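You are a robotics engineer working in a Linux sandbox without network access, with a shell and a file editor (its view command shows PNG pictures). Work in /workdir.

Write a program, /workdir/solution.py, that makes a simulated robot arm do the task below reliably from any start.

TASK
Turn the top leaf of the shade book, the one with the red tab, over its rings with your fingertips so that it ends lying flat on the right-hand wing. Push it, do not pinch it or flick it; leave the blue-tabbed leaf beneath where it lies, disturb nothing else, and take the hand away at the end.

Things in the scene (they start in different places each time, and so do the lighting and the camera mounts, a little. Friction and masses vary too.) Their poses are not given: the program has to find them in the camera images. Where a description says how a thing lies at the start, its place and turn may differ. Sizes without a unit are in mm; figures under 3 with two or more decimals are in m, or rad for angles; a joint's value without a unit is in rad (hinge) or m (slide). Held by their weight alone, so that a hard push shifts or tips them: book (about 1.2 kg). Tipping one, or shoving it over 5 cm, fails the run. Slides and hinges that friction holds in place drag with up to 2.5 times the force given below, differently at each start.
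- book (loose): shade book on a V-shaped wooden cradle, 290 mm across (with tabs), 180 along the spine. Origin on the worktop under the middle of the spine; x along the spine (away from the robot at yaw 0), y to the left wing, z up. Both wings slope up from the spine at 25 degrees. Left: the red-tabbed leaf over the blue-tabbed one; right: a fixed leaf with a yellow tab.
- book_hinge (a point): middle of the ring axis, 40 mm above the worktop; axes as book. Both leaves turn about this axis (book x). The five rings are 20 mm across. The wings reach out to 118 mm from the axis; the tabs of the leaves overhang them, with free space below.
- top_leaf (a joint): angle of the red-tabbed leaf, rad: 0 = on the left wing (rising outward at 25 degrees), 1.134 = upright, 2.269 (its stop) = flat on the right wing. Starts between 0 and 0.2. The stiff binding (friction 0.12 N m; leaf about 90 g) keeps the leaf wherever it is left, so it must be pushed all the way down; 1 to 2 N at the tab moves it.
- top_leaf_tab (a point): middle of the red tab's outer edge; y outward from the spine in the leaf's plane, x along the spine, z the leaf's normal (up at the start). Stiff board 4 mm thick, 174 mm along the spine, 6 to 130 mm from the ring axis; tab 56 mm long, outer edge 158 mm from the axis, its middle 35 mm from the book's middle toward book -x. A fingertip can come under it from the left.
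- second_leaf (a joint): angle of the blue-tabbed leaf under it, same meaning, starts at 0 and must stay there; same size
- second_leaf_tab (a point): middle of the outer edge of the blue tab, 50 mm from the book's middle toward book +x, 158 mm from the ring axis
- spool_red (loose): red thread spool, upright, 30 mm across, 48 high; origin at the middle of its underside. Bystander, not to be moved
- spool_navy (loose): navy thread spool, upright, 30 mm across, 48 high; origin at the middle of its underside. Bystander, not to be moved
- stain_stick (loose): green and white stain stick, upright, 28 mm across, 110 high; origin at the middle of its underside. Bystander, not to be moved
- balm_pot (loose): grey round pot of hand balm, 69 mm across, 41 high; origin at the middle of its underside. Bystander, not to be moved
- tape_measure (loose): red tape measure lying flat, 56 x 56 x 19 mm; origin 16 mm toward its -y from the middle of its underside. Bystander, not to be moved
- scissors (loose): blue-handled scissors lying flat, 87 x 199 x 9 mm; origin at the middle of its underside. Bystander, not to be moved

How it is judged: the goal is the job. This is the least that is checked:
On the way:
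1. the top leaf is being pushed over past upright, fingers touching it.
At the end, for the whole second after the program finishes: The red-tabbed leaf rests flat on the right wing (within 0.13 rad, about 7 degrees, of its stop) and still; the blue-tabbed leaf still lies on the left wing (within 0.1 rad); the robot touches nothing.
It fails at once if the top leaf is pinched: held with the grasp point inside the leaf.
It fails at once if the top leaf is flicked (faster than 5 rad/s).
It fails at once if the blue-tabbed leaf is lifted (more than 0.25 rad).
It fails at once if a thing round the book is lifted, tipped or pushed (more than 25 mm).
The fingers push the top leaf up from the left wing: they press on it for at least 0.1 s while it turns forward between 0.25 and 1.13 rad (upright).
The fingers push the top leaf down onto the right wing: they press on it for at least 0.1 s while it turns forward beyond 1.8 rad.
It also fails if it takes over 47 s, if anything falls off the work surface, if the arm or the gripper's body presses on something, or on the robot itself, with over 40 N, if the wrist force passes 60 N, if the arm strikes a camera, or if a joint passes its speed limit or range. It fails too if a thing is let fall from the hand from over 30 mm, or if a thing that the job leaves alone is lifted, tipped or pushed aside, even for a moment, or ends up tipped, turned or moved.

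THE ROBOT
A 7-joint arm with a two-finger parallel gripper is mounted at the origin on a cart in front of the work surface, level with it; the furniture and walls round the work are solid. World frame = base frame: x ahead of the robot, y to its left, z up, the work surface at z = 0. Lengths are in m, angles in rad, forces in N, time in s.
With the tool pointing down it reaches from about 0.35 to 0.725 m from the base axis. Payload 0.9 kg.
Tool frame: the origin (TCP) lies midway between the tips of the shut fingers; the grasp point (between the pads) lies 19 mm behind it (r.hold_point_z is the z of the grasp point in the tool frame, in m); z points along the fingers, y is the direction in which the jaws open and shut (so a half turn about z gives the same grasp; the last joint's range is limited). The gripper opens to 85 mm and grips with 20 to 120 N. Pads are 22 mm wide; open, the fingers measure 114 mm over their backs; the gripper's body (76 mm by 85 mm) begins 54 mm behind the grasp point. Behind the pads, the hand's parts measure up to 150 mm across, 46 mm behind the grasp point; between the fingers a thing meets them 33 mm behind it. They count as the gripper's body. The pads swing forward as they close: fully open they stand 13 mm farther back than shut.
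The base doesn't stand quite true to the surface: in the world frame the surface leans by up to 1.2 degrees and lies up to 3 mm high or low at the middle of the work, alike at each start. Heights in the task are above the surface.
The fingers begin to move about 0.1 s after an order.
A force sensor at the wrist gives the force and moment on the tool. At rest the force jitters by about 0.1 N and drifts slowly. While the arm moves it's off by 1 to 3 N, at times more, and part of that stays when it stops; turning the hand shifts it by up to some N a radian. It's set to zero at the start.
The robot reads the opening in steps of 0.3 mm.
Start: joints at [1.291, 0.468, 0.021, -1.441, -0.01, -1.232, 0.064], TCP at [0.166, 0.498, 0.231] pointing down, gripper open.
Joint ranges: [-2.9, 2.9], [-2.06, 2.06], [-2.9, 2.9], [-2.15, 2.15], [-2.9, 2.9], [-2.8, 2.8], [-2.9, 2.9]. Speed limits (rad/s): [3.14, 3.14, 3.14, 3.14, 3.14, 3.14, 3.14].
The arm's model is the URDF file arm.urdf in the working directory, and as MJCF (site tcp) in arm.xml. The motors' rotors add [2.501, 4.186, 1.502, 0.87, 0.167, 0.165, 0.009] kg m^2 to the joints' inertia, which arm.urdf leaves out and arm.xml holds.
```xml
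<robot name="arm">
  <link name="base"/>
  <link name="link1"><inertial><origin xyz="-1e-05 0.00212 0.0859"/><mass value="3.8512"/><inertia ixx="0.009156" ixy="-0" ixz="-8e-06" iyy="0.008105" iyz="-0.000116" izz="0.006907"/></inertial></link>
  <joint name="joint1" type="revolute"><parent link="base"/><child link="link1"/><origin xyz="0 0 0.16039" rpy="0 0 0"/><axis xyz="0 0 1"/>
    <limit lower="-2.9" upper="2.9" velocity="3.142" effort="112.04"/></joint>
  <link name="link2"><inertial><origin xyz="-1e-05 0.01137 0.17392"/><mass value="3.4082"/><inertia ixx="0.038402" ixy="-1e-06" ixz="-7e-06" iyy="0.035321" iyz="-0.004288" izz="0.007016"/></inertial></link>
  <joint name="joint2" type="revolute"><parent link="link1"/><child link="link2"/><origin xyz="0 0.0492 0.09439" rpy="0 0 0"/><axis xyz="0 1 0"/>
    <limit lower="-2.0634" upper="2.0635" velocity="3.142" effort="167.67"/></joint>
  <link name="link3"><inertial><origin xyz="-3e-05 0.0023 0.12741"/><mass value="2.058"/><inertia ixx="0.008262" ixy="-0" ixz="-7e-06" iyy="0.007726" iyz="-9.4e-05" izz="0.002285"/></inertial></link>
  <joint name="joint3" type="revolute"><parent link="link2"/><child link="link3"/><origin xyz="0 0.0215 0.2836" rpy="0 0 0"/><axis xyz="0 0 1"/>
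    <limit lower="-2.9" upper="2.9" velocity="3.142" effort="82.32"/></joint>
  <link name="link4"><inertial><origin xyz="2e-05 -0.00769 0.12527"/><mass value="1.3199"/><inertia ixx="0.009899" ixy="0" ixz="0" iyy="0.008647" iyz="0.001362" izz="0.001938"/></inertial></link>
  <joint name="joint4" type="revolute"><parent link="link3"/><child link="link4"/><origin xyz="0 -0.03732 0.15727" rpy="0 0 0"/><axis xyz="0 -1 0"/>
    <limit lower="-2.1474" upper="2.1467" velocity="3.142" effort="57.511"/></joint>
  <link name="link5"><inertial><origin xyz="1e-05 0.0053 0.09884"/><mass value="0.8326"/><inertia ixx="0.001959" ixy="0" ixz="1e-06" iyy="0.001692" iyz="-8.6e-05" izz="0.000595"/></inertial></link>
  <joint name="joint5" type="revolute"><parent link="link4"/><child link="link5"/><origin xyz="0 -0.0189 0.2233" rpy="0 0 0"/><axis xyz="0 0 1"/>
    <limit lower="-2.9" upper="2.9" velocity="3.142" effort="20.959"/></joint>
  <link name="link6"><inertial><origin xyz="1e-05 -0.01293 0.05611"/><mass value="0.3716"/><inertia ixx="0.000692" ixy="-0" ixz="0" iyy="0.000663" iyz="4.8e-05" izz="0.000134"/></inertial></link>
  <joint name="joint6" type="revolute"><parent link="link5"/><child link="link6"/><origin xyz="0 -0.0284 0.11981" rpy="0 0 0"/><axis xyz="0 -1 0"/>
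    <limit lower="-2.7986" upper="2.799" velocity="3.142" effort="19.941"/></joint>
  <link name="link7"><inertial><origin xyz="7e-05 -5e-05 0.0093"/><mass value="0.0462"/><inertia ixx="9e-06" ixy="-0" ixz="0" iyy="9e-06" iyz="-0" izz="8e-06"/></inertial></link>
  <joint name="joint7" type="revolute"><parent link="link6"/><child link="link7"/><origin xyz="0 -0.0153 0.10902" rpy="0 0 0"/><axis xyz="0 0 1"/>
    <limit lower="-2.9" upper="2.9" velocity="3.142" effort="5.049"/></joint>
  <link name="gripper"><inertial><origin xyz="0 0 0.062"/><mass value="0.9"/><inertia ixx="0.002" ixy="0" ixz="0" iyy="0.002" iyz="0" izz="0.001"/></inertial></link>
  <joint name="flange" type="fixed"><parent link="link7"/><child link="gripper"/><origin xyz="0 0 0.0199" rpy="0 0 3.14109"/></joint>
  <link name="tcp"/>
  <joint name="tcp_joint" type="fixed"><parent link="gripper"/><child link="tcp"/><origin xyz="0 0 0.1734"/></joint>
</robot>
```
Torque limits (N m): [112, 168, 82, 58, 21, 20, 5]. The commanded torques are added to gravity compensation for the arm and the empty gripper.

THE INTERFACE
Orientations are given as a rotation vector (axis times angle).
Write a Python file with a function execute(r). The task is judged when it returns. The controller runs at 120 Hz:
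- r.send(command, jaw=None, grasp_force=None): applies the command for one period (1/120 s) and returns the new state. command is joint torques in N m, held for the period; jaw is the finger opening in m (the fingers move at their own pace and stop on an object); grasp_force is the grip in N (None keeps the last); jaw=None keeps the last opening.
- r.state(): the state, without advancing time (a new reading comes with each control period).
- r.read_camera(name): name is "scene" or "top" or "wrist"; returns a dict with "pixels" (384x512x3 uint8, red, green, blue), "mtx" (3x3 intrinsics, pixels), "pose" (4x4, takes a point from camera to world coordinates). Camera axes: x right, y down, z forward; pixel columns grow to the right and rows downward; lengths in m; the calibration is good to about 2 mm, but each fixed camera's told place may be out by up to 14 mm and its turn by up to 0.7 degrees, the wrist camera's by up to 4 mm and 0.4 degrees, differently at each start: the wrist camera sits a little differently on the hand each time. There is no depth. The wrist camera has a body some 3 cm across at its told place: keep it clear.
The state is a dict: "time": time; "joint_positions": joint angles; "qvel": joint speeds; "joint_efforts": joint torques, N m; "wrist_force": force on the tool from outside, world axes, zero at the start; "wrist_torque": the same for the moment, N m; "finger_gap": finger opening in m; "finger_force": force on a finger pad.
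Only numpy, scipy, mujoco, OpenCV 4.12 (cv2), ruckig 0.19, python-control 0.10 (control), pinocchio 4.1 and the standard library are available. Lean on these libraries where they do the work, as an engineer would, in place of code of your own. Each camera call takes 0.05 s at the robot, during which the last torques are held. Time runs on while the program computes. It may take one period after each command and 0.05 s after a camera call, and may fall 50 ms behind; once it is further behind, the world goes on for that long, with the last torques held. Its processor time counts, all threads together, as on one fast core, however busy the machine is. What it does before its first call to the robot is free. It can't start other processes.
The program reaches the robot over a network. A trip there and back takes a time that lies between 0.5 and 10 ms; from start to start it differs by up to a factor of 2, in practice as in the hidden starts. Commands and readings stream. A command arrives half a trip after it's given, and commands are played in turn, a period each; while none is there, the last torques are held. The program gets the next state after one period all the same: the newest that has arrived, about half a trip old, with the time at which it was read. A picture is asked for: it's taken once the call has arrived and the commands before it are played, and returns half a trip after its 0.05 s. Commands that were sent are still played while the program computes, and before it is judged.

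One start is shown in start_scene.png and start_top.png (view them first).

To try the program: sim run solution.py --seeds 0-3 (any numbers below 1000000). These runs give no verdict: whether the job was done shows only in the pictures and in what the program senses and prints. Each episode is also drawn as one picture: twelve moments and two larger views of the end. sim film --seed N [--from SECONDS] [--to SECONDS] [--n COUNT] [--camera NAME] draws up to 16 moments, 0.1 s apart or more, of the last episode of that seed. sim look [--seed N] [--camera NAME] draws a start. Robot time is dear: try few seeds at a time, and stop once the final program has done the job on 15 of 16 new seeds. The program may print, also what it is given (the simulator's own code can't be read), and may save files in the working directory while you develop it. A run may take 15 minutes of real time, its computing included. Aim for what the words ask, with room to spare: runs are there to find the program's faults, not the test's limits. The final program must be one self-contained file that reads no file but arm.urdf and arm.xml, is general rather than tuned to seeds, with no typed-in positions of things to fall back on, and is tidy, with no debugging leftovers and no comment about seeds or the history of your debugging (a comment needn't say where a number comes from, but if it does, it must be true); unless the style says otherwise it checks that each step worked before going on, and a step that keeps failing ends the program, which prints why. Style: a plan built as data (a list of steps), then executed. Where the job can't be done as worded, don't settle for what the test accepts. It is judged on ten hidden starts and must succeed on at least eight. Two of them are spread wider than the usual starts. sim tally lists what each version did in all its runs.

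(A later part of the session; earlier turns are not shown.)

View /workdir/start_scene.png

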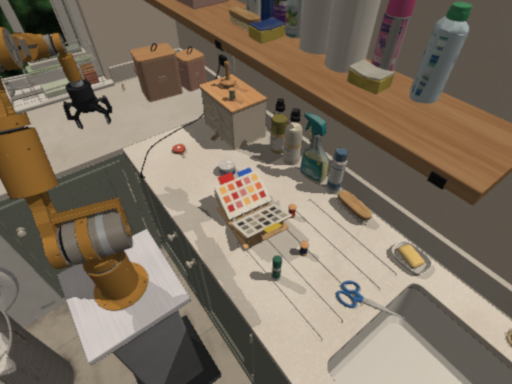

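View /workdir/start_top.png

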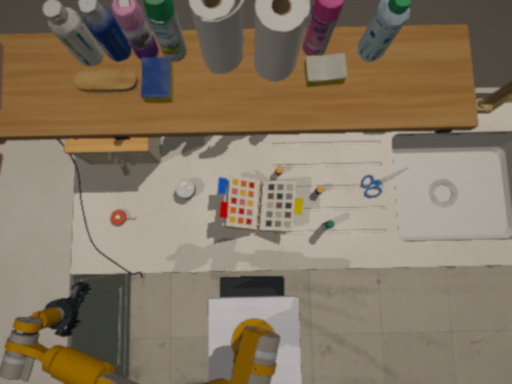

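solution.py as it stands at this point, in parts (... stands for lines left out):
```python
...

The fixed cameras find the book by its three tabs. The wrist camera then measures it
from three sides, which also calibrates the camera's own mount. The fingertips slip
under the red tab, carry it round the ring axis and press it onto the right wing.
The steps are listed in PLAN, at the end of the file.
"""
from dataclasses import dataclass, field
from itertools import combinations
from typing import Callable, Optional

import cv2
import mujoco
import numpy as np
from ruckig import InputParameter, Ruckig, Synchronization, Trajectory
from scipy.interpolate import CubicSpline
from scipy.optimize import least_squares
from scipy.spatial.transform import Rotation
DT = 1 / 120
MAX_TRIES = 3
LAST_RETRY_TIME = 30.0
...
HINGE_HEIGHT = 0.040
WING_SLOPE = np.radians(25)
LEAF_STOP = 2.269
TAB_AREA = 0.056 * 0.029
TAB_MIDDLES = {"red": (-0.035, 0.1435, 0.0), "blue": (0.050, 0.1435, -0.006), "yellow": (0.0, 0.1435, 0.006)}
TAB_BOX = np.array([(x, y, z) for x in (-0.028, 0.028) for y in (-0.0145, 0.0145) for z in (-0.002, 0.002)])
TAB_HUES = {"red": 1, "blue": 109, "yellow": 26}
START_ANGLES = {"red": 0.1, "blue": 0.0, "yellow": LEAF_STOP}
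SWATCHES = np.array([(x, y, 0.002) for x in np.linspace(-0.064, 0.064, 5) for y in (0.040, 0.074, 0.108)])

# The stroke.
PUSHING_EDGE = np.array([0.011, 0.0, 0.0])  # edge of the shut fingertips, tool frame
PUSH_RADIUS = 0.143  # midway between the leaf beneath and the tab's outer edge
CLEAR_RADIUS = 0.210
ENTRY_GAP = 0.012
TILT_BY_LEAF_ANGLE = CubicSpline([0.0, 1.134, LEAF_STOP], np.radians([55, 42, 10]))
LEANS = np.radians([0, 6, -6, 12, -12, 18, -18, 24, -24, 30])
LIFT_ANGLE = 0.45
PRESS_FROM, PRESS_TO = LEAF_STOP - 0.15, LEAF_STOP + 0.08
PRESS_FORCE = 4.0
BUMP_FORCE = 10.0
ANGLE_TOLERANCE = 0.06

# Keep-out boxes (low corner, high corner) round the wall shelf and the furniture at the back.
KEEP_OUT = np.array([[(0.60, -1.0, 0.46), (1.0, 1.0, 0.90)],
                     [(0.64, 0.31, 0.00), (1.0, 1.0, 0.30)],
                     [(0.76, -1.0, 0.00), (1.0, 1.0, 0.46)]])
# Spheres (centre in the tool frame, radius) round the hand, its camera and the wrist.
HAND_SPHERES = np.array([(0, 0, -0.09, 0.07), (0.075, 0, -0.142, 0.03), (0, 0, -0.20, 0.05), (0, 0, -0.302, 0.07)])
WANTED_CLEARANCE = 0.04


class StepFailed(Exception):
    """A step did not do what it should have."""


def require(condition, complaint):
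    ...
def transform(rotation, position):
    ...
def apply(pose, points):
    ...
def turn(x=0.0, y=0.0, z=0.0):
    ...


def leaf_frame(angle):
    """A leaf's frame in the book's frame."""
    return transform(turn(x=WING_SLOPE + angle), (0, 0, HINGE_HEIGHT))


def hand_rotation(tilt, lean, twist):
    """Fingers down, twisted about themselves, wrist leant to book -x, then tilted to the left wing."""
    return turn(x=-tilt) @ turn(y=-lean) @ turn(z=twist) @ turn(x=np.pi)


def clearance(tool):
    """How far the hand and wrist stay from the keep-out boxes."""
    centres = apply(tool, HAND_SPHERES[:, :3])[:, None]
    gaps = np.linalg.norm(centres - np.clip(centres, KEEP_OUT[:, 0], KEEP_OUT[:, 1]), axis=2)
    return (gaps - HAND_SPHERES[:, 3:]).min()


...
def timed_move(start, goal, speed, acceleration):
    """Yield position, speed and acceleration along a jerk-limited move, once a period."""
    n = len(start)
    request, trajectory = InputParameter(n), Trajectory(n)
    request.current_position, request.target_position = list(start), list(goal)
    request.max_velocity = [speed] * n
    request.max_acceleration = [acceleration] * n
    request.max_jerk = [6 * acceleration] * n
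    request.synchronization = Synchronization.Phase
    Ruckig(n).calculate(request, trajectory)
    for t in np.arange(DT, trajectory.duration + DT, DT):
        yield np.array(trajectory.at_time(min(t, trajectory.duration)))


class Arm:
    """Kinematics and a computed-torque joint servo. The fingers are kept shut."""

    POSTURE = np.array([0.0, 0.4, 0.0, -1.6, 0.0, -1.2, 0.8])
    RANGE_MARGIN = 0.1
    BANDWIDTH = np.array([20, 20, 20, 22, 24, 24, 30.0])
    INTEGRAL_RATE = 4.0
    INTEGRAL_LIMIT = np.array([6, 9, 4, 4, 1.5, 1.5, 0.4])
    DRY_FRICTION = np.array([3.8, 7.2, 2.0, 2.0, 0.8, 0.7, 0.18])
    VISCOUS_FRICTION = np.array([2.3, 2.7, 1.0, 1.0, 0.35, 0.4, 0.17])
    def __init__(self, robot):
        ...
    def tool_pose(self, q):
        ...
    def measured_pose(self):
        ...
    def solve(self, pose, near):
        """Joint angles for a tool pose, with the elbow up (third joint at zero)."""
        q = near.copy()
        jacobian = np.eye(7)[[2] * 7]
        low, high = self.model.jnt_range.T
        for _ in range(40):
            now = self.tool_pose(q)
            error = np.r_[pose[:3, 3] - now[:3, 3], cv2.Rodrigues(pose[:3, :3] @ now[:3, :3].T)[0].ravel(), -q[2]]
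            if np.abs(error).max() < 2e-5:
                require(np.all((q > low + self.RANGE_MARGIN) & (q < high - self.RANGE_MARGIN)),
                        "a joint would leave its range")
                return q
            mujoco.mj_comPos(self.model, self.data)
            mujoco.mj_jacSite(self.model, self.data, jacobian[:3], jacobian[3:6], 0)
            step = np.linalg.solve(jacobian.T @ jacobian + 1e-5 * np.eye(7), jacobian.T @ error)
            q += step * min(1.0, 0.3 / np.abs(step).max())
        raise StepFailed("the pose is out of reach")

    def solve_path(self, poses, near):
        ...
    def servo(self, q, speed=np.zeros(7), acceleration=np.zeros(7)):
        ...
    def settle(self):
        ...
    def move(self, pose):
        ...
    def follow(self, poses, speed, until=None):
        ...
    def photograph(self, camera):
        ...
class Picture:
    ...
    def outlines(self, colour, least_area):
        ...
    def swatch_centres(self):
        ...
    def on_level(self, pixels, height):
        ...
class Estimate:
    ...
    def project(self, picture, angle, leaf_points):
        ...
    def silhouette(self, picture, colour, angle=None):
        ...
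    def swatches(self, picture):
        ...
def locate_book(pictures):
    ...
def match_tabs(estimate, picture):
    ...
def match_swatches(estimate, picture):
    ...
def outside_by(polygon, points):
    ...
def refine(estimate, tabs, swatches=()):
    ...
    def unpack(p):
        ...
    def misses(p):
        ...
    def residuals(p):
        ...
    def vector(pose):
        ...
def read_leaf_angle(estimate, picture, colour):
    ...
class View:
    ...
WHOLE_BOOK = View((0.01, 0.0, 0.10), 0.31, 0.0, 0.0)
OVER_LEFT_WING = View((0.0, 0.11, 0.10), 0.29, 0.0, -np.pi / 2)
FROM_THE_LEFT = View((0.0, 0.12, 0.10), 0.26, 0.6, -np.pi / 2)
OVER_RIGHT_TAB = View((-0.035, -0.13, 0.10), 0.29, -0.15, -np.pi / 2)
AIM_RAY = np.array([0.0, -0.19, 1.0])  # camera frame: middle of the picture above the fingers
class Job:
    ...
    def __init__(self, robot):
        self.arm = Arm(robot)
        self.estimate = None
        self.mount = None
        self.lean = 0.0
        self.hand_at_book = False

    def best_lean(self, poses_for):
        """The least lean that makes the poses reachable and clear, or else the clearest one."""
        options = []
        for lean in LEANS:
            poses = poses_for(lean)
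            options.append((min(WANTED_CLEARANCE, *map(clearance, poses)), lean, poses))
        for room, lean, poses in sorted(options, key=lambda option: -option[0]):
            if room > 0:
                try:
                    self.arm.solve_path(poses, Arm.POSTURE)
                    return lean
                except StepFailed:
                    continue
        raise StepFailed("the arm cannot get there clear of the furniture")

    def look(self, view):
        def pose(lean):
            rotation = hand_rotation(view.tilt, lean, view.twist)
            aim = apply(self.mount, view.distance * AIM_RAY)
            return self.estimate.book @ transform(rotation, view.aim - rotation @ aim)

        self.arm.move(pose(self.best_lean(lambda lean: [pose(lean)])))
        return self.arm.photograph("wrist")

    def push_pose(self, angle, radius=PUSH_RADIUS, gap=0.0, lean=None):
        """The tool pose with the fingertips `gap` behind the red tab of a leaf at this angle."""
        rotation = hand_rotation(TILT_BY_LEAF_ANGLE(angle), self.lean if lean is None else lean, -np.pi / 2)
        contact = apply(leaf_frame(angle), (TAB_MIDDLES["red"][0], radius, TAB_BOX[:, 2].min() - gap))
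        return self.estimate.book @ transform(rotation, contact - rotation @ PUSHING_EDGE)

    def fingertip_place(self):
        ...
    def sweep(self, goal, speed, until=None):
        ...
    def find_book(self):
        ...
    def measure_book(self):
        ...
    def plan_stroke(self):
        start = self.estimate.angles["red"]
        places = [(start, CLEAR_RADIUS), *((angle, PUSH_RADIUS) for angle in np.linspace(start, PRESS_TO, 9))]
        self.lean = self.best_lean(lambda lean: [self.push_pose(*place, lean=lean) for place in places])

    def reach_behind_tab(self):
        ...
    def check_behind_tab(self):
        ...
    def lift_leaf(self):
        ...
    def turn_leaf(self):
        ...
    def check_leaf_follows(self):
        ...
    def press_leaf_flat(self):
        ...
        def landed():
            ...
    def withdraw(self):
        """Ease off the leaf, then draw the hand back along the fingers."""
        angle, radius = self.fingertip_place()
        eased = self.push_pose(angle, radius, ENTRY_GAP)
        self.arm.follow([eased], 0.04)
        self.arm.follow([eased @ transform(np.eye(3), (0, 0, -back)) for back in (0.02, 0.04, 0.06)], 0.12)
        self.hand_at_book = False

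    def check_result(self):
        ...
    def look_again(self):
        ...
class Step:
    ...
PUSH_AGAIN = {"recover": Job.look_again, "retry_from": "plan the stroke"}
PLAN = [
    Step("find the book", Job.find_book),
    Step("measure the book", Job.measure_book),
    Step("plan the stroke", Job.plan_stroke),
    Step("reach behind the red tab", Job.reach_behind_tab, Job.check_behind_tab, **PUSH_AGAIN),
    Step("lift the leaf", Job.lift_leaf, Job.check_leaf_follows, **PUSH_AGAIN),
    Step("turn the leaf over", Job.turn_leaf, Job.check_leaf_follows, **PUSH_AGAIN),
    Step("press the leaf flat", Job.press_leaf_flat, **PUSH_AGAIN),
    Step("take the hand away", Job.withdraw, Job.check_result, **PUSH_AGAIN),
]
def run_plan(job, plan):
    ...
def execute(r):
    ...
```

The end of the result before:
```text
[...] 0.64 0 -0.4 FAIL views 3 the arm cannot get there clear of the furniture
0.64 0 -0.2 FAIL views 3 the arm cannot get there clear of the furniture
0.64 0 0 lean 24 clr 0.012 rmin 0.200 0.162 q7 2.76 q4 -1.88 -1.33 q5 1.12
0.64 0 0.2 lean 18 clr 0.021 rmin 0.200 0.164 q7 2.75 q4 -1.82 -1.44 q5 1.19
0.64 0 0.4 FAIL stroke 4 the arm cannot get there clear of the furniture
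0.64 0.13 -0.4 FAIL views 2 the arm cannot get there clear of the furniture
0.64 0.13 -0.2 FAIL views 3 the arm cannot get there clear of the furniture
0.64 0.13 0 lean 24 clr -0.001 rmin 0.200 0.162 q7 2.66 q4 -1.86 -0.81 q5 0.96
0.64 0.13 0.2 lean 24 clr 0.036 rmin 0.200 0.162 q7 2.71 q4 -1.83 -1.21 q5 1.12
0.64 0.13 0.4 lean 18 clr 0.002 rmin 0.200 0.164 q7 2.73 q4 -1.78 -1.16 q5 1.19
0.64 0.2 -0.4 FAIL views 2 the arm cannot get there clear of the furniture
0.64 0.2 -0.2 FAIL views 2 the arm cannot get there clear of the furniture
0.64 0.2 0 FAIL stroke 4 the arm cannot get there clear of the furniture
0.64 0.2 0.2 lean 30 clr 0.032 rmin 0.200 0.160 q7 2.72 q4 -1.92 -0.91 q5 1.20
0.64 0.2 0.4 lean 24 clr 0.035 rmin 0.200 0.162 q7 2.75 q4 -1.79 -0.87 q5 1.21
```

```bash
cd /workdir; python - <<'E'
s=open('solution.py').read()
def rep(a,b):
    global s
    assert s.count(a)==1,a
    s=s.replace(a,b)
rep("LEANS = np.radians([0, 6, -6, 12, -12, 18, -18, 24, -24, 30])\n",
"""# Stances (lean, swing) by which the wrist may dodge the furniture and the arm's limits, mildest first.
STANCES = sorted(product(np.radians(np.arange(-18, 31, 6)), np.radians(np.arange(-20, 31, 10))),
                 key=lambda stance: np.hypot(*stance))
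""")
rep("import combinations","import combinations, product")
rep('''def hand_rotation(tilt, lean, twist):
    """Fingers down, twisted about themselves, wrist leant to book -x, then tilted to the left wing."""
    return turn(x=-tilt)''','''def hand_rotation(tilt, twist, stance):
    """Fingers down and twisted; the wrist then leant to book -x, tilted to the left wing and swung about z."""
    lean, swing = stance
    return turn(z=swing) @ turn(x=-tilt)''')
rep("self.lean = 0.0","self.stance = None")
rep('''    def best_lean(self, poses_for):
        """The least lean that makes the poses reachable and clear, or else the clearest one."""
        options = []
        for lean in LEANS:
            poses = poses_for(lean)
            options.append((min(WANTED_CLEARANCE, *map(clearance, poses)), lean, poses))
        for room, lean, poses in''','''    def best_stance(self, poses_for):
        """The mildest stance that makes the poses reachable and clear, or else the clearest one."""
        options = []
        for stance in STANCES:
            poses = poses_for(stance)
            options.append((min(WANTED_CLEARANCE, *map(clearance, poses)), stance, poses))
        for room, stance, poses in''')
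rep("return lean\n","return stance\n")
rep('''        def pose(lean):
            rotation = hand_rotation(view.tilt, lean, view.twist)''','''        def pose(stance):
            rotation = hand_rotation(view.tilt, view.twist, stance)''')
rep("self.best_lean(lambda lean: [pose(lean)])","self.best_stance(lambda stance: [pose(stance)])")
rep("gap=0.0, lean=None","gap=0.0, stance=None")
rep("self.lean if lean is None else lean, -np.pi / 2)","-np.pi / 2, stance or self.stance)")
rep('''        places = [(start, CLEAR_RADIUS), *((angle, PUSH_RADIUS) for angle in np.linspace(start, PRESS_TO, 9))]
        self.lean = self.best_lean(lambda lean: [self.push_pose(*place, lean=lean) for place in places])''',
'''        places = [(start, CLEAR_RADIUS, ENTRY_GAP), (start, PUSH_RADIUS, ENTRY_GAP),
                  *((angle, PUSH_RADIUS, 0.0) for angle in np.linspace(start, PRESS_TO, 8))]
        self.stance = self.best_stance(lambda stance: [self.push_pose(*place, stance) for place in places])''')
rep("WANTED_CLEARANCE = 0.04","WANTED_CLEARANCE = 0.05")
rep("[55, 42, 10]","[52, 40, 10]")
rep("with the elbow up (third joint at zero)","with the third joint held at its posture value")
rep('''            error = np.r_[pose[:3, 3] - now[:3, 3], cv2.Rodrigues(pose[:3, :3] @ now[:3, :3].T)[0].ravel(), -q[2]]''',
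'''            turn_error = cv2.Rodrigues(pose[:3, :3] @ now[:3, :3].T)[0].ravel()
            error = np.r_[pose[:3, 3] - now[:3, 3], turn_error, self.POSTURE[2] - q[2]]''')
open('solution.py','w').write(s)
E
cat > off2.py <<'E'
import time,itertools,sys
from solution import *
class R:
    def state(s): return dict(joint_positions=np.array([1.291, 0.468, 0.021, -1.441, -0.01, -1.232, 0.064]))
Arm.POSTURE[2]=float(sys.argv[1])
mount=np.array([[0.001,-0.9568,-0.2907,0.0746],[1,0.0009,0.0005,-0.0003],[-0.0003,-0.2907,0.9568,-0.1422],[0,0,0,1]])
for x,y in itertools.product([.4,.45,.55,.6,.64],[-.2,-.1,0,.13,.2]):
  print(x,'%5.2f'%y,end=' | ')
  for yaw in [-.4,-.2,0,.2,.4]:
    j=Job(R());j.mount=mount;j.estimate=Estimate(transform(turn(z=yaw),(x,y,0)),dict(START_ANGLES));j.estimate.angles['red']=0.
    Q=[j.arm.target];j.arm.photograph=lambda c:None
    j.arm.move=lambda p:Q.append(j.arm.solve(p,Arm.POSTURE))
    try:
        st='views'
        for v in (WHOLE_BOOK,OVER_LEFT_WING,FROM_THE_LEFT): j.look(v)
        st='stroke';j.plan_stroke();j.arm.move(j.push_pose(0,CLEAR_RADIUS,ENTRY_GAP))
        for a in np.linspace(0,2.3,20): j.arm.move(j.push_pose(a))
        st='end';j.arm.move(j.push_pose(2.27,gap=.012)@transform(np.eye(3),(0,0,-.06)))
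        j.look(OVER_RIGHT_TAB);j.look(OVER_LEFT_WING)
        T=[[j.arm.tool_pose(a+(b-a)*s) for s in np.linspace(0,1,12)] for a,b in zip(Q,Q[1:])]
        rad=lambda t:np.linalg.norm(apply(np.linalg.inv(j.estimate.book),t[:3,3])[1:]-[0,.04])
        c=[min(clearance(t) for t in s) for s in T]
        print('%3.0f %3.0f c%3.0f@%2d r%3.0f q%.2f'%(*np.degrees(j.stance),1e3*min(c),np.argmin(c),1e3*min(rad(t) for s in T[:4] for t in s),np.max(Q,0)[6]),end=' | ')
    except StepFailed as e: print(('FAIL %s %d'%(st,len(Q))).ljust(26),end=' | ')
  print()
E
for q in 0 0.4 -0.4; do python off2.py $q > d/o$q & done; wait; tail -n 30 d/o0 d/o0.4 d/o-0.4
```

```text
==> d/o0 <==
0.4 -0.20 |   0   0 c 46@ 2 r214 q2.71 |  -6   0 c 48@ 2 r214 q2.68 |  -6 -10 c 67@ 0 r214 q2.72 | -18 -10 c 30@24 r214 q2.62 | FAIL stroke 4              | 
0.4 -0.10 | -18  30 c 47@ 2 r213 q2.58 |  -6   0 c 48@ 2 r214 q2.70 |  -6 -10 c 93@ 0 r214 q2.73 | -12 -10 c 66@24 r214 q2.69 | -12 -20 c 43@24 r214 q2.73 | 
0.4  0.00 | -18  20 c 21@ 3 r214 q2.63 | -12   0 c 49@ 2 r214 q2.67 |  -6 -10 c107@15 r214 q2.74 |  -6 -10 c104@24 r214 q2.74 | -12 -10 c 57@24 r214 q2.70 | 
0.4  0.13 | -18  30 c 48@ 2 r213 q2.66 | -12   0 c 49@ 2 r214 q2.71 |  -6 -10 c107@15 r214 q2.76 |  -6   0 c116@26 r214 q2.68 |  -6   0 c 98@25 r214 q2.69 | 
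0.4  0.20 | FAIL stroke 4              | -12  20 c 44@ 2 r214 q2.61 |  -6   0 c111@ 2 r214 q2.68 |  -6   0 c116@26 r214 q2.65 |   0   0 c101@26 r214 q2.70 | 
0.45 -0.20 | FAIL stroke 17             |   0   0 c 43@ 2 r214 q2.68 |  -6   0 c 44@ 0 r214 q2.66 |  -6 -20 c 41@24 r214 q2.69 | -18 -20 c-42@24 r214 q2.59 | 
0.45 -0.10 | -12  30 c 42@ 2 r213 q2.60 |   0   0 c 43@ 2 r214 q2.69 |   0   0 c 60@ 2 r214 q2.73 |   0 -10 c 66@ 0 r214 q2.78 |  -6 -20 c 30@24 r214 q2.73 | 
0.45  0.00 | -12  30 c 43@ 2 r213 q2.64 |   0   0 c 43@ 2 r214 q2.69 |   0   0 c 61@ 2 r214 q2.70 |  -6   0 c 67@24 r214 q2.66 |  -6 -10 c 41@25 r214 q2.70 | 
0.45  0.13 | -12  30 c 43@ 2 r213 q2.64 |   0   0 c 43@ 2 r214 q2.67 |   0   0 c 61@ 2 r214 q2.66 |   0   0 c 69@26 r214 q2.66 |   0   0 c 52@26 r214 q2.69 | 
0.45  0.20 | FAIL stroke 4              |  -6  30 c 39@ 2 r213 q2.54 |   0   0 c 58@ 2 r214 q2.62 |   0   0 c 68@26 r214 q2.62 |   0   0 c 52@26 r214 q2.63 | 
0.55 -0.20 |  12  20 c 31@ 0 r214 q2.68 |   6  10 c 31@ 0 r214 q2.62 |   6   0 c 31@ 0 r214 q2.68 |   6 -10 c 27@24 r214 q2.75 | FAIL stroke 4              | 
0.55 -0.10 |   6  30 c 35@ 2 r213 q2.69 |  12  10 c 44@ 2 r214 q2.70 |   6   0 c 42@26 r214 q2.65 |   6   0 c 38@ 2 r214 q2.75 |   6 -20 c  3@24 r214 q2.76 | 
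0.55  0.00 |   6  30 c  6@ 3 r213 q2.67 |  12  20 c 44@26 r214 q2.66 |   6   0 c 43@26 r214 q2.61 |   6   0 c 38@24 r214 q2.67 |   6 -10 c 14@24 r214 q2.73 | 
0.55  0.13 | FAIL stroke 4              |  12  30 c 43@26 r213 q2.56 |   6   0 c 43@26 r214 q2.53 |   6   0 c 38@ 2 r214 q2.57 |  12   0 c 47@ 1 r214 q2.74 | 
0.55  0.20 | FAIL stroke 4              |  12  30 c 40@ 2 r213 q2.47 |   6  10 c 42@26 r214 q2.45 |   6   0 c 33@ 2 r214 q2.51 |  12   0 c 46@ 1 r214 q2.65 | 
0.6 -0.20 |  12  30 c 39@26 r199 q2.62 |  18  10 c 47@ 0 r200 q2.77 |  18 -10 c 36@26 r200 q2.78 |   6   0 c-11@24 r200 q2.71 | FAIL stroke 4              | 
0.6 -0.10 |  18  30 c 40@26 r200 q2.71 |  18  10 c 53@ 3 r200 q2.71 |  12  10 c 39@26 r200 q2.71 |  12 -10 c 14@24 r200 q2.72 | FAIL stroke 4              | 
0.6  0.00 | FAIL stroke 4              |  12  30 c 19@ 3 r200 q2.61 |  18  10 c 40@26 r200 q2.75 |  18 -10 c 33@ 2 r200 q2.77 |  12 -10 c  0@24 r200 q2.76 | 
0.6  0.13 | FAIL stroke 4              |  18  30 c 15@ 3 r200 q2.58 |  24  10 c 39@26 r200 q2.72 |  18   0 c 34@26 r200 q2.67 |  18 -10 c 35@24 r200 q2.73 | 
0.6  0.20 | FAIL stroke 4              |  18  30 c 15@ 3 r200 q2.49 |  24  10 c 44@26 r200 q2.62 |  18   0 c 32@ 2 r200 q2.58 |  24 -10 c 45@26 r200 q2.75 | 
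0.64 -0.20 |  18  30 c 41@ 2 r187 q2.72 |  18  20 c 41@ 2 r188 q2.77 |  18   0 c 30@18 r188 q2.76 |  12   0 c-14@24 r188 q2.77 | FAIL stroke 4              | 
0.64 -0.10 |  24  30 c 36@ 3 r188 q2.77 |  18  20 c 42@ 2 r188 q2.69 |  18  10 c 39@26 r188 q2.77 |  18 -10 c 12@24 r188 q2.77 | FAIL stroke 4              | 
0.64  0.00 | FAIL stroke 4              | FAIL stroke 4              |  12  30 c 22@24 r188 q2.67 |  18   0 c 21@24 r188 q2.74 |  18 -20 c-11@24 r188 q2.75 | 
0.64  0.13 | FAIL stroke 4              | FAIL stroke 4              |  18  30 c 24@ 4 r188 q2.63 |  24  10 c 40@26 r188 q2.78 |  24 -20 c 25@24 r188 q2.73 | 
0.64  0.20 | FAIL stroke 4              | FAIL stroke 4              |  24  30 c 30@ 4 r188 q2.67 |  24  20 c 44@11 r188 q2.75 |  24   0 c 35@24 r188 q2.74 | 

==> d/o0.4 <==
0.4 -0.20 | -12  10 c 46@ 2 r214 q2.76 | -18   0 c 48@ 2 r214 q2.76 | -18   0 c 54@24 r214 q2.77 | FAIL stroke 4              | FAIL stroke 4              | 
0.4 -0.10 | FAIL stroke 4              | -18  10 c 47@ 2 r214 q2.77 | FAIL stroke 4              | FAIL stroke 4              | FAIL stroke 4              | 
0.4  0.00 | FAIL stroke 4              | FAIL stroke 4              | FAIL stroke 4              | FAIL stroke 4              | FAIL stroke 4              | 
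0.4  0.13 | FAIL stroke 4              | FAIL stroke 4              | -18  10 c 67@24 r214 q2.78 | -18  10 c 62@24 r214 q2.76 | -18  10 c 59@24 r214 q2.76 | 
0.4  0.20 | FAIL stroke 4              | -18  30 c 44@ 2 r213 q2.71 | -12  10 c103@24 r214 q2.78 | -12  10 c 96@24 r214 q2.76 | -12  10 c 87@25 r214 q2.76 | 
0.45 -0.20 |  -6  20 c 41@ 2 r214 q2.72 |  -6   0 c 42@ 2 r214 q2.78 | -12   0 c 40@24 r214 q2.75 | -18 -10 c-19@24 r214 q2.74 | -18 -20 c-42@24 r214 q2.79 | 
0.45 -0.10 | -18  30 c 12@ 3 r213 q2.76 | -12  20 c 42@ 2 r214 q2.72 | -12   0 c 40@24 r214 q2.78 | -18   0 c -5@24 r214 q2.74 | -18 -10 c-28@24 r214 q2.79 | 
0.45  0.00 | -18  30 c 12@ 3 r213 q2.66 | -12  20 c 42@ 2 r214 q2.75 | -12  10 c 53@24 r214 q2.76 | -12  10 c 46@24 r214 q2.77 | -18   0 c-11@24 r214 q2.76 | 
0.45  0.13 | FAIL stroke 4              | -12  20 c 42@ 2 r214 q2.75 |  -6  10 c 60@ 2 r214 q2.76 |  -6  10 c 69@26 r214 q2.77 | -12  10 c 38@25 r214 q2.73 | 
0.45  0.20 | FAIL stroke 4              | -12  30 c 40@ 2 r213 q2.70 |  -6   0 c 57@ 2 r214 q2.76 |  -6   0 c 67@25 r214 q2.76 |  -6   0 c 49@25 r214 q2.76 | 
0.55 -0.20 |  12  20 c 32@ 0 r214 q2.78 |   6  10 c 32@ 0 r214 q2.74 |   0  10 c 27@24 r214 q2.72 |   0 -10 c -9@24 r214 q2.76 | FAIL stroke 4              | 
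0.55 -0.10 |   6  30 c 37@ 3 r213 q2.69 |   0  20 c 43@ 2 r214 q2.71 |   0  20 c 38@24 r214 q2.73 |   0   0 c  3@24 r214 q2.77 | FAIL stroke 4              | 
0.55  0.00 | FAIL stroke 4              |   0  30 c 44@ 2 r213 q2.72 |   6   0 c 43@26 r214 q2.77 |   0  10 c 14@24 r214 q2.74 |  -6  10 c-29@24 r214 q2.72 | 
0.55  0.13 | FAIL stroke 4              |   6  30 c 43@26 r213 q2.68 |   6   0 c 43@26 r214 q2.69 |   6   0 c 37@ 2 r214 q2.74 |   0  20 c 10@24 r214 q2.71 | 
0.55  0.20 | FAIL stroke 4              |   6  30 c 38@ 2 r213 q2.59 |   6  10 c 42@26 r214 q2.59 |   6   0 c 33@ 2 r214 q2.66 |   6  20 c 36@24 r214 q2.72 | 
0.6 -0.20 |  12  30 c 38@26 r199 q2.70 |  12  20 c 48@ 0 r200 q2.76 |   6  10 c 13@24 r200 q2.72 | FAIL stroke 4              | FAIL stroke 4              | 
0.6 -0.10 |  12  30 c 18@ 3 r200 q2.72 |  12  20 c 53@26 r200 q2.77 |   6  20 c 23@24 r200 q2.72 |   6   0 c-11@24 r200 q2.76 | FAIL stroke 4              | 
0.6  0.00 | FAIL stroke 4              |  12  30 c 19@ 3 r200 q2.74 |  12  20 c 40@26 r200 q2.77 |   6  20 c  6@24 r200 q2.76 | FAIL stroke 4              | 
0.6  0.13 | FAIL stroke 4              |  12  30 c  7@ 3 r200 q2.69 |  18  20 c 39@26 r200 q2.75 |  12  20 c 34@26 r200 q2.74 |  12   0 c  7@24 r200 q2.78 | 
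0.6  0.20 | FAIL stroke 4              |  12  30 c  7@ 4 r199 q2.62 |  18  20 c 44@26 r200 q2.66 |  18   0 c 32@ 2 r200 q2.71 |  18 -10 c 35@24 r200 q2.78 | 
0.64 -0.20 |  18  30 c 43@ 3 r188 q2.72 |  12  30 c 40@24 r188 q2.71 |  12  10 c  9@24 r188 q2.74 | FAIL stroke 4              | FAIL stroke 4              | 
0.64 -0.10 |  18  30 c  7@ 3 r189 q2.69 |  18  20 c 41@ 2 r186 q2.76 |  12  20 c 17@24 r188 q2.75 | FAIL stroke 4              | FAIL stroke 4              | 
0.64  0.00 | FAIL stroke 4              | FAIL stroke 4              |  12  30 c 22@24 r188 q2.72 |  12  10 c -7@24 r188 q2.75 | FAIL stroke 4              | 
0.64  0.13 | FAIL stroke 4              | FAIL stroke 4              |  18  30 c 24@ 4 r188 q2.76 |  18  20 c 28@24 r188 q2.77 |  18 -10 c -3@24 r188 q2.78 | 
0.64  0.20 | FAIL stroke 4              | FAIL stroke 4              |  24  30 c 30@10 r188 q2.72 |  18  30 c 26@24 r188 q2.71 |  18  10 c  4@24 r188 q2.75 | 

==> d/o-0.4 <==
0.4 -0.20 |   0   0 c 47@ 2 r214 q2.47 |   0   0 c 49@ 2 r214 q2.52 |   0 -10 c 68@ 0 r214 q2.57 | -12 -10 c 66@24 r214 q2.45 | -18 -20 c  7@24 r214 q2.41 | 
0.4 -0.10 | -12  20 c 48@ 2 r214 q2.37 |   0   0 c 49@ 2 r214 q2.51 |  -6   0 c 94@ 0 r214 q2.47 |  -6 -10 c 96@ 0 r214 q2.51 | -18 -10 c 21@24 r214 q2.40 | 
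0.4  0.00 | -12  20 c 49@ 2 r214 q2.43 |  -6   0 c 50@ 2 r214 q2.47 |  -6   0 c112@ 2 r214 q2.46 |  -6   0 c115@26 r214 q2.47 |  -6 -10 c 91@25 r214 q2.51 | 
0.4  0.13 | -12  20 c 49@ 2 r214 q2.49 |  -6   0 c 50@ 2 r214 q2.54 |  -6   0 c114@ 2 r214 q2.47 |   0   0 c116@26 r214 q2.49 |   0   0 c101@26 r214 q2.51 | 
0.4  0.20 |  -6  30 c 46@ 2 r213 q2.53 |   0   0 c 46@ 2 r214 q2.56 |   0   0 c113@ 2 r214 q2.50 |   0   0 c116@26 r214 q2.47 |   0   0 c101@26 r214 q2.46 | 
0.45 -0.20 |   6  10 c 42@ 2 r214 q2.49 |   0   0 c 43@ 2 r214 q2.44 |   0   0 c 46@ 0 r214 q2.54 |  -6 -10 c 45@ 0 r214 q2.47 | -12 -20 c -7@24 r214 q2.42 | 
0.45 -0.10 |   0  20 c 43@ 2 r214 q2.40 |   0   0 c 44@ 2 r214 q2.45 |   0   0 c 61@ 2 r214 q2.49 |  -6   0 c 67@24 r214 q2.46 |  -6 -10 c 41@25 r214 q2.52 | 
0.45  0.00 |   0  20 c 44@ 2 r214 q2.44 |   0   0 c 44@ 2 r214 q2.46 |   0   0 c 62@ 2 r214 q2.46 |   0   0 c 68@26 r214 q2.50 |  -6   0 c 49@25 r214 q2.47 | 
0.45  0.13 |   0  20 c 44@ 2 r214 q2.48 |   0   0 c 44@ 2 r214 q2.48 |   0   0 c 63@ 2 r214 q2.44 |   0   0 c 69@26 r214 q2.43 |   0   0 c 52@26 r214 q2.45 | 
0.45  0.20 | FAIL stroke 4              |   6  10 c 41@ 2 r214 q2.44 |   0   0 c 60@ 2 r214 q2.44 |   0   0 c 69@26 r214 q2.40 |   0   0 c 52@26 r214 q2.40 | 
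0.55 -0.20 |  12  20 c 33@ 0 r214 q2.48 |   6  10 c 33@ 0 r214 q2.41 |   6   0 c 33@ 0 r214 q2.48 |   6   0 c 32@ 0 r214 q2.70 |   6 -20 c  3@24 r214 q2.64 | 
0.55 -0.10 |  18  20 c 36@ 2 r214 q2.56 |  12  10 c 45@ 2 r214 q2.48 |   6   0 c 42@26 r214 q2.42 |   6   0 c 38@24 r214 q2.55 |  12 -20 c 39@24 r214 q2.69 | 
0.55  0.00 |  12  30 c 15@ 3 r213 q2.47 |  12  20 c 44@26 r214 q2.45 |   6   0 c 43@26 r214 q2.39 |   6   0 c 38@24 r214 q2.45 |  12 -10 c 48@ 1 r214 q2.65 | 
0.55  0.13 |  12  30 c  4@ 3 r213 q2.67 |  18  20 c 43@26 r214 q2.44 |   6   0 c 43@26 r214 q2.35 |   6   0 c 38@24 r214 q2.36 |  12   0 c 47@ 1 r214 q2.53 | 
0.55  0.20 |  18  30 c 13@ 3 r213 q2.73 |  18  20 c 41@ 2 r213 q2.38 |   6  10 c 42@26 r214 q2.28 |   6   0 c 35@ 2 r214 q2.32 |  12   0 c 46@ 1 r214 q2.44 | 
0.6 -0.20 |  24  20 c 39@26 r199 q2.74 |  18  10 c 49@ 0 r200 q2.62 |  12  10 c 36@26 r200 q2.67 |  18 -20 c 33@19 r200 q2.67 |  12 -20 c -9@24 r200 q2.71 | 
0.6 -0.10 |  18  30 c 41@26 r200 q2.54 |  18  10 c 53@ 3 r200 q2.52 |  12  10 c 39@26 r200 q2.53 |  18 -10 c 34@ 2 r200 q2.68 |  18 -20 c 27@24 r200 q2.77 | 
0.6  0.00 | FAIL stroke 4              |  18  30 c 28@ 3 r200 q2.60 |  18  10 c 40@26 r200 q2.56 |  18   0 c 35@ 2 r200 q2.64 |  18 -10 c 35@24 r200 q2.73 | 
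0.6  0.13 | FAIL stroke 4              |  24  30 c 23@ 3 r200 q2.54 |  24  10 c 39@26 r200 q2.53 |  18   0 c 35@26 r200 q2.47 |  24 -10 c 46@26 r200 q2.67 | 
0.6  0.20 | FAIL stroke 4              |  24  30 c 23@ 3 r199 q2.65 |  24  10 c 44@26 r200 q2.44 |  18   0 c 33@ 2 r200 q2.39 |  24   0 c 45@26 r200 q2.64 | 
0.64 -0.20 |  18  30 c 42@ 2 r187 q2.55 |  24  10 c 42@ 2 r188 q2.72 |  30 -20 c 35@26 r188 q2.73 |  24 -20 c 29@18 r188 q2.77 | FAIL stroke 4              | 
0.64 -0.10 |  24  30 c 36@ 3 r188 q2.64 |  18  20 c 42@ 2 r188 q2.52 |  24   0 c 39@26 r188 q2.68 |  18   0 c 21@24 r188 q2.73 |  18 -20 c-11@24 r188 q2.68 | 
0.64  0.00 | FAIL stroke 4              |  24  30 c  6@ 3 r188 q2.73 |  12  30 c 22@24 r188 q2.54 |  24   0 c 38@26 r188 q2.76 |  24 -20 c 25@24 r188 q2.71 | 
0.64  0.13 | FAIL stroke 4              | FAIL stroke 4              |  24  30 c 30@ 4 r188 q2.70 |  24  10 c 39@26 r188 q2.63 |  30 -10 c 48@26 r188 q2.78 | 
0.64  0.20 | FAIL stroke 4              | FAIL stroke 4              | FAIL stroke 20             |  24  20 c 44@11 r188 q2.61 |  30   0 c 47@26 r188 q2.77 |
```

```bash
cd /workdir; python - <<'E'
s=open('solution.py').read()
def rep(a,b):
    global s
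    assert s.count(a)==1,a
    s=s.replace(a,b)
rep("POSTURE = np.array([0.0, 0.4, 0.0, -1.6, 0.0, -1.2, 0.8])","POSTURE = np.array([0.4, 0.4, -0.5, -1.6, 0.0, -1.2, 0.8])  # the swivelled elbow spares the last joint's range")
rep('''        places = [(start, CLEAR_RADIUS, ENTRY_GAP), (start, PUSH_RADIUS, ENTRY_GAP),
                  *((angle, PUSH_RADIUS, 0.0) for angle in np.linspace(start, PRESS_TO, 8))]
        self.stance = self.best_stance(lambda stance: [self.push_pose(*place, stance) for place in places])''',
'''
        def stroke(stance):
            entry = self.push_pose(start, CLEAR_RADIUS, ENTRY_GAP, stance)
            arc = [self.push_pose(angle, stance=stance) for angle in np.linspace(start - 0.1, PRESS_TO, 9)]
            return [entry, *arc, drawn_back(self.push_pose(LEAF_STOP, PUSH_RADIUS, ENTRY_GAP, stance), DRAW_BACK)]

        self.stance = self.best_stance(stroke)''')
rep("[eased @ transform(np.eye(3), (0, 0, -back)) for back in (0.02, 0.04, 0.06)]","[drawn_back(eased, DRAW_BACK * part / 3) for part in (1, 2, 3)]")
rep("ENTRY_GAP = 0.012\n","ENTRY_GAP = 0.012\nDRAW_BACK = 0.045\n")
rep("def clearance(tool)",'''def drawn_back(tool, distance):
    return tool @ transform(np.eye(3), (0, 0, -distance))


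def clearance(tool)''')
open('solution.py','w').write(s)
E
sed -i 's/(0,0,-.06)/(0,0,-.045)/' off2.py; python off2.py -0.5
cat > dbg_tail.py <<'E'

import pickle
_exec=execute
class _W:
    def __init__(s,r): s.r=r;s.log=[];s.pics=[];s.arm=None
    def state(s): return s.r.state()
    def send(s,u,**k):
        st=s.r.send(u,**k);s.log.append(np.r_[st['time'],st['joint_positions'],_J[0].arm.target,st['wrist_force'],u]);return st
    def read_camera(s,c):
        p=s.r.read_camera(c);s.pics.append((c,s.r.state()['time'],p));return p
_J=[]
_run=run_plan
def run_plan(job,plan):
    _J.append(job);_run(job,plan)
def execute(r):
    w=_W(r)
    try: _exec(w)
    finally:
        e=_J[0].estimate;print('stance',np.degrees(_J[0].stance or 0),'yaw',np.arctan2(e.book[1,0],e.book[0,0]))
        pickle.dump((np.array(w.log),w.pics,e.book,e.mount_error),open(f'd/r_{e.book[0,3]:.3f}_{e.book[1,3]:.3f}.pkl','wb'))
E
cat solution.py dbg_tail.py > dbg.py; sim run dbg.py --seeds 0-1
```

```text
0.4 -0.20 |   0   0 c 47@ 2 r214 q2.39 |   0   0 c 49@ 2 r214 q2.44 |  -6   0 c 69@ 0 r214 q2.42 | -12 -10 c 70@24 r214 q2.36 | -18 -20 c 14@24 r214 q2.33 | 
0.4 -0.10 |  -6  20 c 48@ 2 r214 q2.32 |   0   0 c 50@ 2 r214 q2.44 |  -6   0 c 95@ 0 r214 q2.39 |  -6 -10 c 97@ 0 r214 q2.42 |  -6 -20 c 81@25 r214 q2.46 | 
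0.4  0.00 | -12  20 c 50@ 2 r214 q2.37 |  -6   0 c 50@ 2 r214 q2.41 |  -6   0 c112@ 2 r214 q2.39 |  -6   0 c115@26 r214 q2.40 |  -6 -10 c 91@25 r214 q2.43 | 
0.4  0.13 | -12  20 c 50@ 2 r214 q2.45 |  -6   0 c 50@ 2 r214 q2.50 |   0   0 c114@ 2 r214 q2.44 |   0   0 c116@26 r214 q2.42 |   0   0 c101@26 r214 q2.43 | 
0.4  0.20 |  -6  30 c 46@ 2 r213 q2.51 |   0   0 c 46@ 2 r214 q2.55 |   0   0 c113@ 2 r214 q2.45 |   0   0 c116@26 r214 q2.41 |   0   0 c101@26 r214 q2.39 | 
0.45 -0.20 |   6  10 c 42@ 2 r214 q2.42 |   0   0 c 44@ 2 r214 q2.36 |   0   0 c 47@ 0 r214 q2.46 |  -6 -10 c 44@ 0 r214 q2.39 | FAIL stroke 4              | 
0.45 -0.10 |   6  10 c 44@ 2 r214 q2.41 |   0   0 c 44@ 2 r214 q2.37 |   0   0 c 61@ 2 r214 q2.41 |  -6   0 c 67@25 r214 q2.38 |   0 -20 c 50@26 r214 q2.50 | 
0.45  0.00 |   0  20 c 45@ 2 r214 q2.38 |   0   0 c 45@ 2 r214 q2.39 |   0   0 c 63@ 2 r214 q2.39 |   0   0 c 68@26 r214 q2.42 |  -6   0 c 48@25 r214 q2.39 | 
0.45  0.13 |   0  20 c 45@ 2 r214 q2.44 |   0   0 c 44@ 2 r214 q2.44 |   0   0 c 63@ 2 r214 q2.39 |   0   0 c 69@26 r214 q2.36 |   0   0 c 52@26 r214 q2.37 | 
0.45  0.20 | FAIL stroke 4              |   6  10 c 42@ 2 r214 q2.40 |   0   0 c 60@ 2 r214 q2.39 |   0   0 c 69@26 r214 q2.35 |   0   0 c 52@26 r214 q2.33 | 
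0.55 -0.20 |  12  20 c 34@ 0 r214 q2.41 |   6  10 c 35@ 0 r214 q2.33 |   6   0 c 34@ 0 r214 q2.40 |  12 -10 c 34@ 0 r214 q2.68 |   6 -20 c  4@24 r214 q2.57 | 
0.55 -0.10 |  18  20 c 37@ 2 r214 q2.49 |  12  10 c 45@26 r214 q2.41 |   6   0 c 43@26 r214 q2.35 |  12   0 c 39@ 2 r214 q2.66 |  12 -20 c 40@24 r214 q2.62 | 
0.55  0.00 |  12  30 c 15@ 3 r213 q2.40 |  12  20 c 44@26 r214 q2.38 |   6   0 c 43@26 r214 q2.32 |  12   0 c 40@26 r214 q2.50 |  12   0 c 48@ 1 r214 q2.71 | 
0.55  0.13 |  18  30 c 13@ 3 r213 q2.61 |  18  20 c 44@26 r214 q2.38 |   6   0 c 43@26 r214 q2.30 |  12   0 c 38@26 r214 q2.38 |  12   0 c 47@ 1 r214 q2.45 | 
0.55  0.20 |  18  30 c 13@ 3 r213 q2.68 |  24  10 c 42@ 2 r214 q2.48 |   6  10 c 43@26 r214 q2.24 |  12   0 c 36@ 2 r214 q2.33 |  12   0 c 46@ 1 r214 q2.37 | 
0.6 -0.20 |  24  20 c 39@26 r199 q2.68 |  18  10 c 50@ 0 r200 q2.55 |  18   0 c 36@26 r200 q2.66 |  18 -20 c 33@19 r200 q2.60 | FAIL stroke 4              | 
0.6 -0.10 |  24  30 c 41@26 r200 q2.71 |  18  10 c 53@ 3 r200 q2.45 |  18   0 c 39@26 r200 q2.52 |  18 -10 c 34@ 2 r200 q2.61 |  18 -20 c 27@24 r200 q2.71 | 
0.6  0.00 | FAIL stroke 4              |  18  30 c 28@ 3 r200 q2.53 |  18  10 c 40@26 r200 q2.49 |  18   0 c 35@ 2 r200 q2.57 |  24 -20 c 47@26 r200 q2.72 | 
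0.6  0.13 | FAIL stroke 4              |  24  30 c 23@ 3 r200 q2.48 |  24  10 c 39@26 r200 q2.47 |  18   0 c 35@26 r200 q2.40 |  24   0 c 47@26 r200 q2.74 | 
0.6  0.20 | FAIL stroke 4              |  24  30 c 23@ 3 r198 q2.59 |  24  10 c 44@26 r200 q2.38 |  18   0 c 34@26 r200 q2.34 |  24   0 c 45@26 r200 q2.57 | 
0.64 -0.20 |  18  30 c 42@26 r187 q2.49 |  24  10 c 42@ 2 r188 q2.67 |  30 -20 c 35@26 r188 q2.66 |  24 -20 c 29@18 r188 q2.71 | FAIL stroke 4              | 
0.64 -0.10 |  24  30 c 36@ 3 r188 q2.58 |  18  20 c 42@ 2 r188 q2.45 |  24   0 c 39@26 r188 q2.62 |  30 -20 c 37@26 r188 q2.77 | FAIL stroke 4              | 
0.64  0.00 | FAIL stroke 4              |  24  30 c  6@ 3 r188 q2.68 |  18  20 c 32@ 3 r188 q2.53 |  24   0 c 38@26 r188 q2.70 |  24 -20 c 26@24 r188 q2.64 | 
0.64  0.13 | FAIL stroke 4              | FAIL stroke 4              |  24  30 c 30@ 4 r188 q2.64 |  24  20 c 39@26 r188 q2.77 |  30 -10 c 48@26 r188 q2.72 | 
0.64  0.20 | FAIL stroke 4              | FAIL stroke 4              |  24  30 c 30@ 4 r188 q2.44 |  24  20 c 44@11 r188 q2.54 |  30   0 c 47@26 r188 q2.71 | 
seed 0: ran (29.35 s, 0.54 s of it while the program computed)
  peaks (forces smoothed over 0.04 s; joint_speed as a share of its limit): {'wrist_N': 11.84, 'joint_speed': 0.44}
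  printed:
    book at (0.4408, -0.0429, 0.0031), top leaf at 0.137 rad; 7 outlines and 45 swatches fit to 0.43 px
    fingertips at 0.45 rad, top leaf at 0.45 rad
    fingertips at 2.12 rad, top leaf at 2.11 rad
    leaf landed with the fingertips at 2.278 rad
    could not take the hand away: the hand bumped into something
    could not lift the leaf: the hand bumped into something
    giving up: the hand bumped into something
    stance [0. 0.] yaw -0.13910224981846445
seed 1: ran (22.34 s, 0.33 s of it while the program computed)
  peaks (forces smoothed over 0.04 s; joint_speed as a share of its limit): {'wrist_N': 8.8, 'joint_speed': 0.42}
  printed:
    book at (0.5504, 0.1068, 0.0015), top leaf at 0.030 rad; 7 outlines and 45 swatches fit to 0.40 px
    fingertips at 0.45 rad, top leaf at 0.45 rad
    fingertips at 2.12 rad, top leaf at 2.11 rad
    leaf landed with the fingertips at 2.268 rad
    top leaf at 2.25 rad, second leaf at -0.02 rad
    done after 21.0 s
    stance [12.  0.] yaw 0.1846963603803498
seed 0 drawn, picture: /workdir/pics/film_5_0.png
seed 1 drawn, picture: /workdir/pics/film_5_1.png
2 run
```

View /workdir/pics/film_5_0.png

```bash
cd /workdir; cat > an.py <<'E'
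import pickle,sys
from solution import *
np.set_printoptions(precision=1,suppress=True,linewidth=170)
l,pics,B,M=pickle.load(open(sys.argv[1],'rb'))
class R:
    def state(s): return dict(joint_positions=np.zeros(7))
a=Arm(R());Bi=np.linalg.inv(B)
t0,t1,st=map(float,sys.argv[2:5])
for x in l[(l[:,0]>t0)&(l[:,0]<t1)][::int(st)]:
    e=apply(Bi@a.tool_pose(x[1:8]),PUSHING_EDGE)-[0,0,.04];t=apply(Bi@a.tool_pose(x[8:15]),PUSHING_EDGE)-[0,0,.04]
    th=np.arctan2(e[2],e[1])-WING_SLOPE;r=np.hypot(*e[1:]);L=leaf_frame(th)[:3,:3]
    print('%.2f th %.3f r %.1f x %.1f'%(x[0],th+.002/r,r*1e3,e[0]*1e3),'err',(e-t)@L*1e3,'F',x[15:18]@B[:3,:3]@L)
E
ls d; python an.py d/r_0.441* 8 30 16
```

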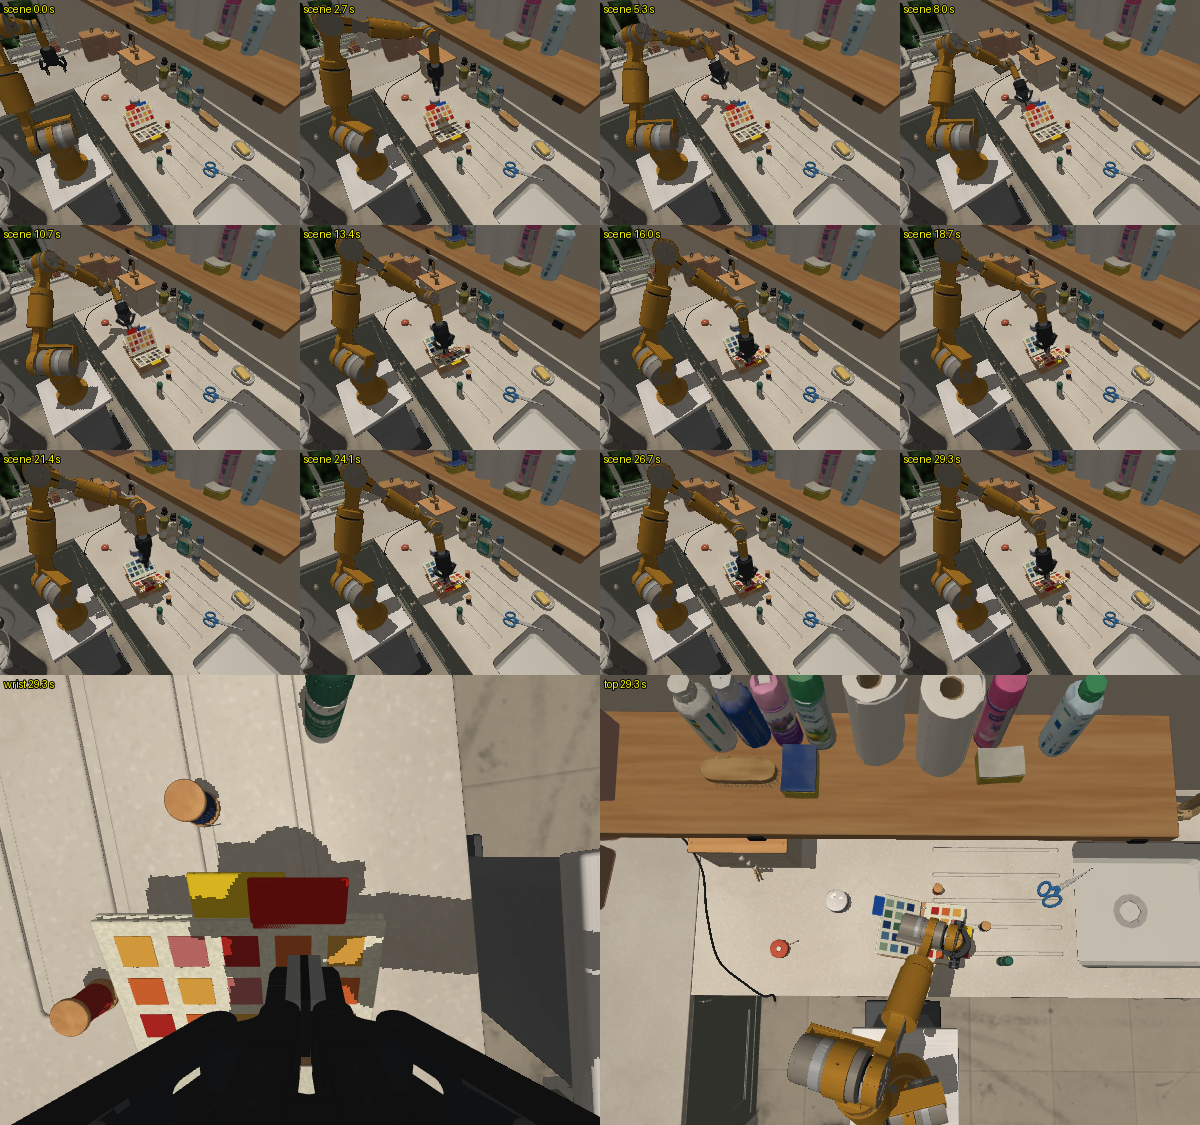

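```text
o-0.4
o0
o0.4
probe.pkl
r_0.438_-0.042.pkl
r_0.550_0.107.pkl
scene.png
top.png
v_0.446.pkl
v_0.539.pkl
w2.png
Traceback (most recent call last):
  File "/workdir/an.py", line 4, in <module>
    l,pics,B,M=pickle.load(open(sys.argv[1],'rb'))
                           ~~~~^^^^^^^^^^^^^^^^^^
FileNotFoundError: [Errno 2] No such file or directory: 'd/r_0.441*'
```

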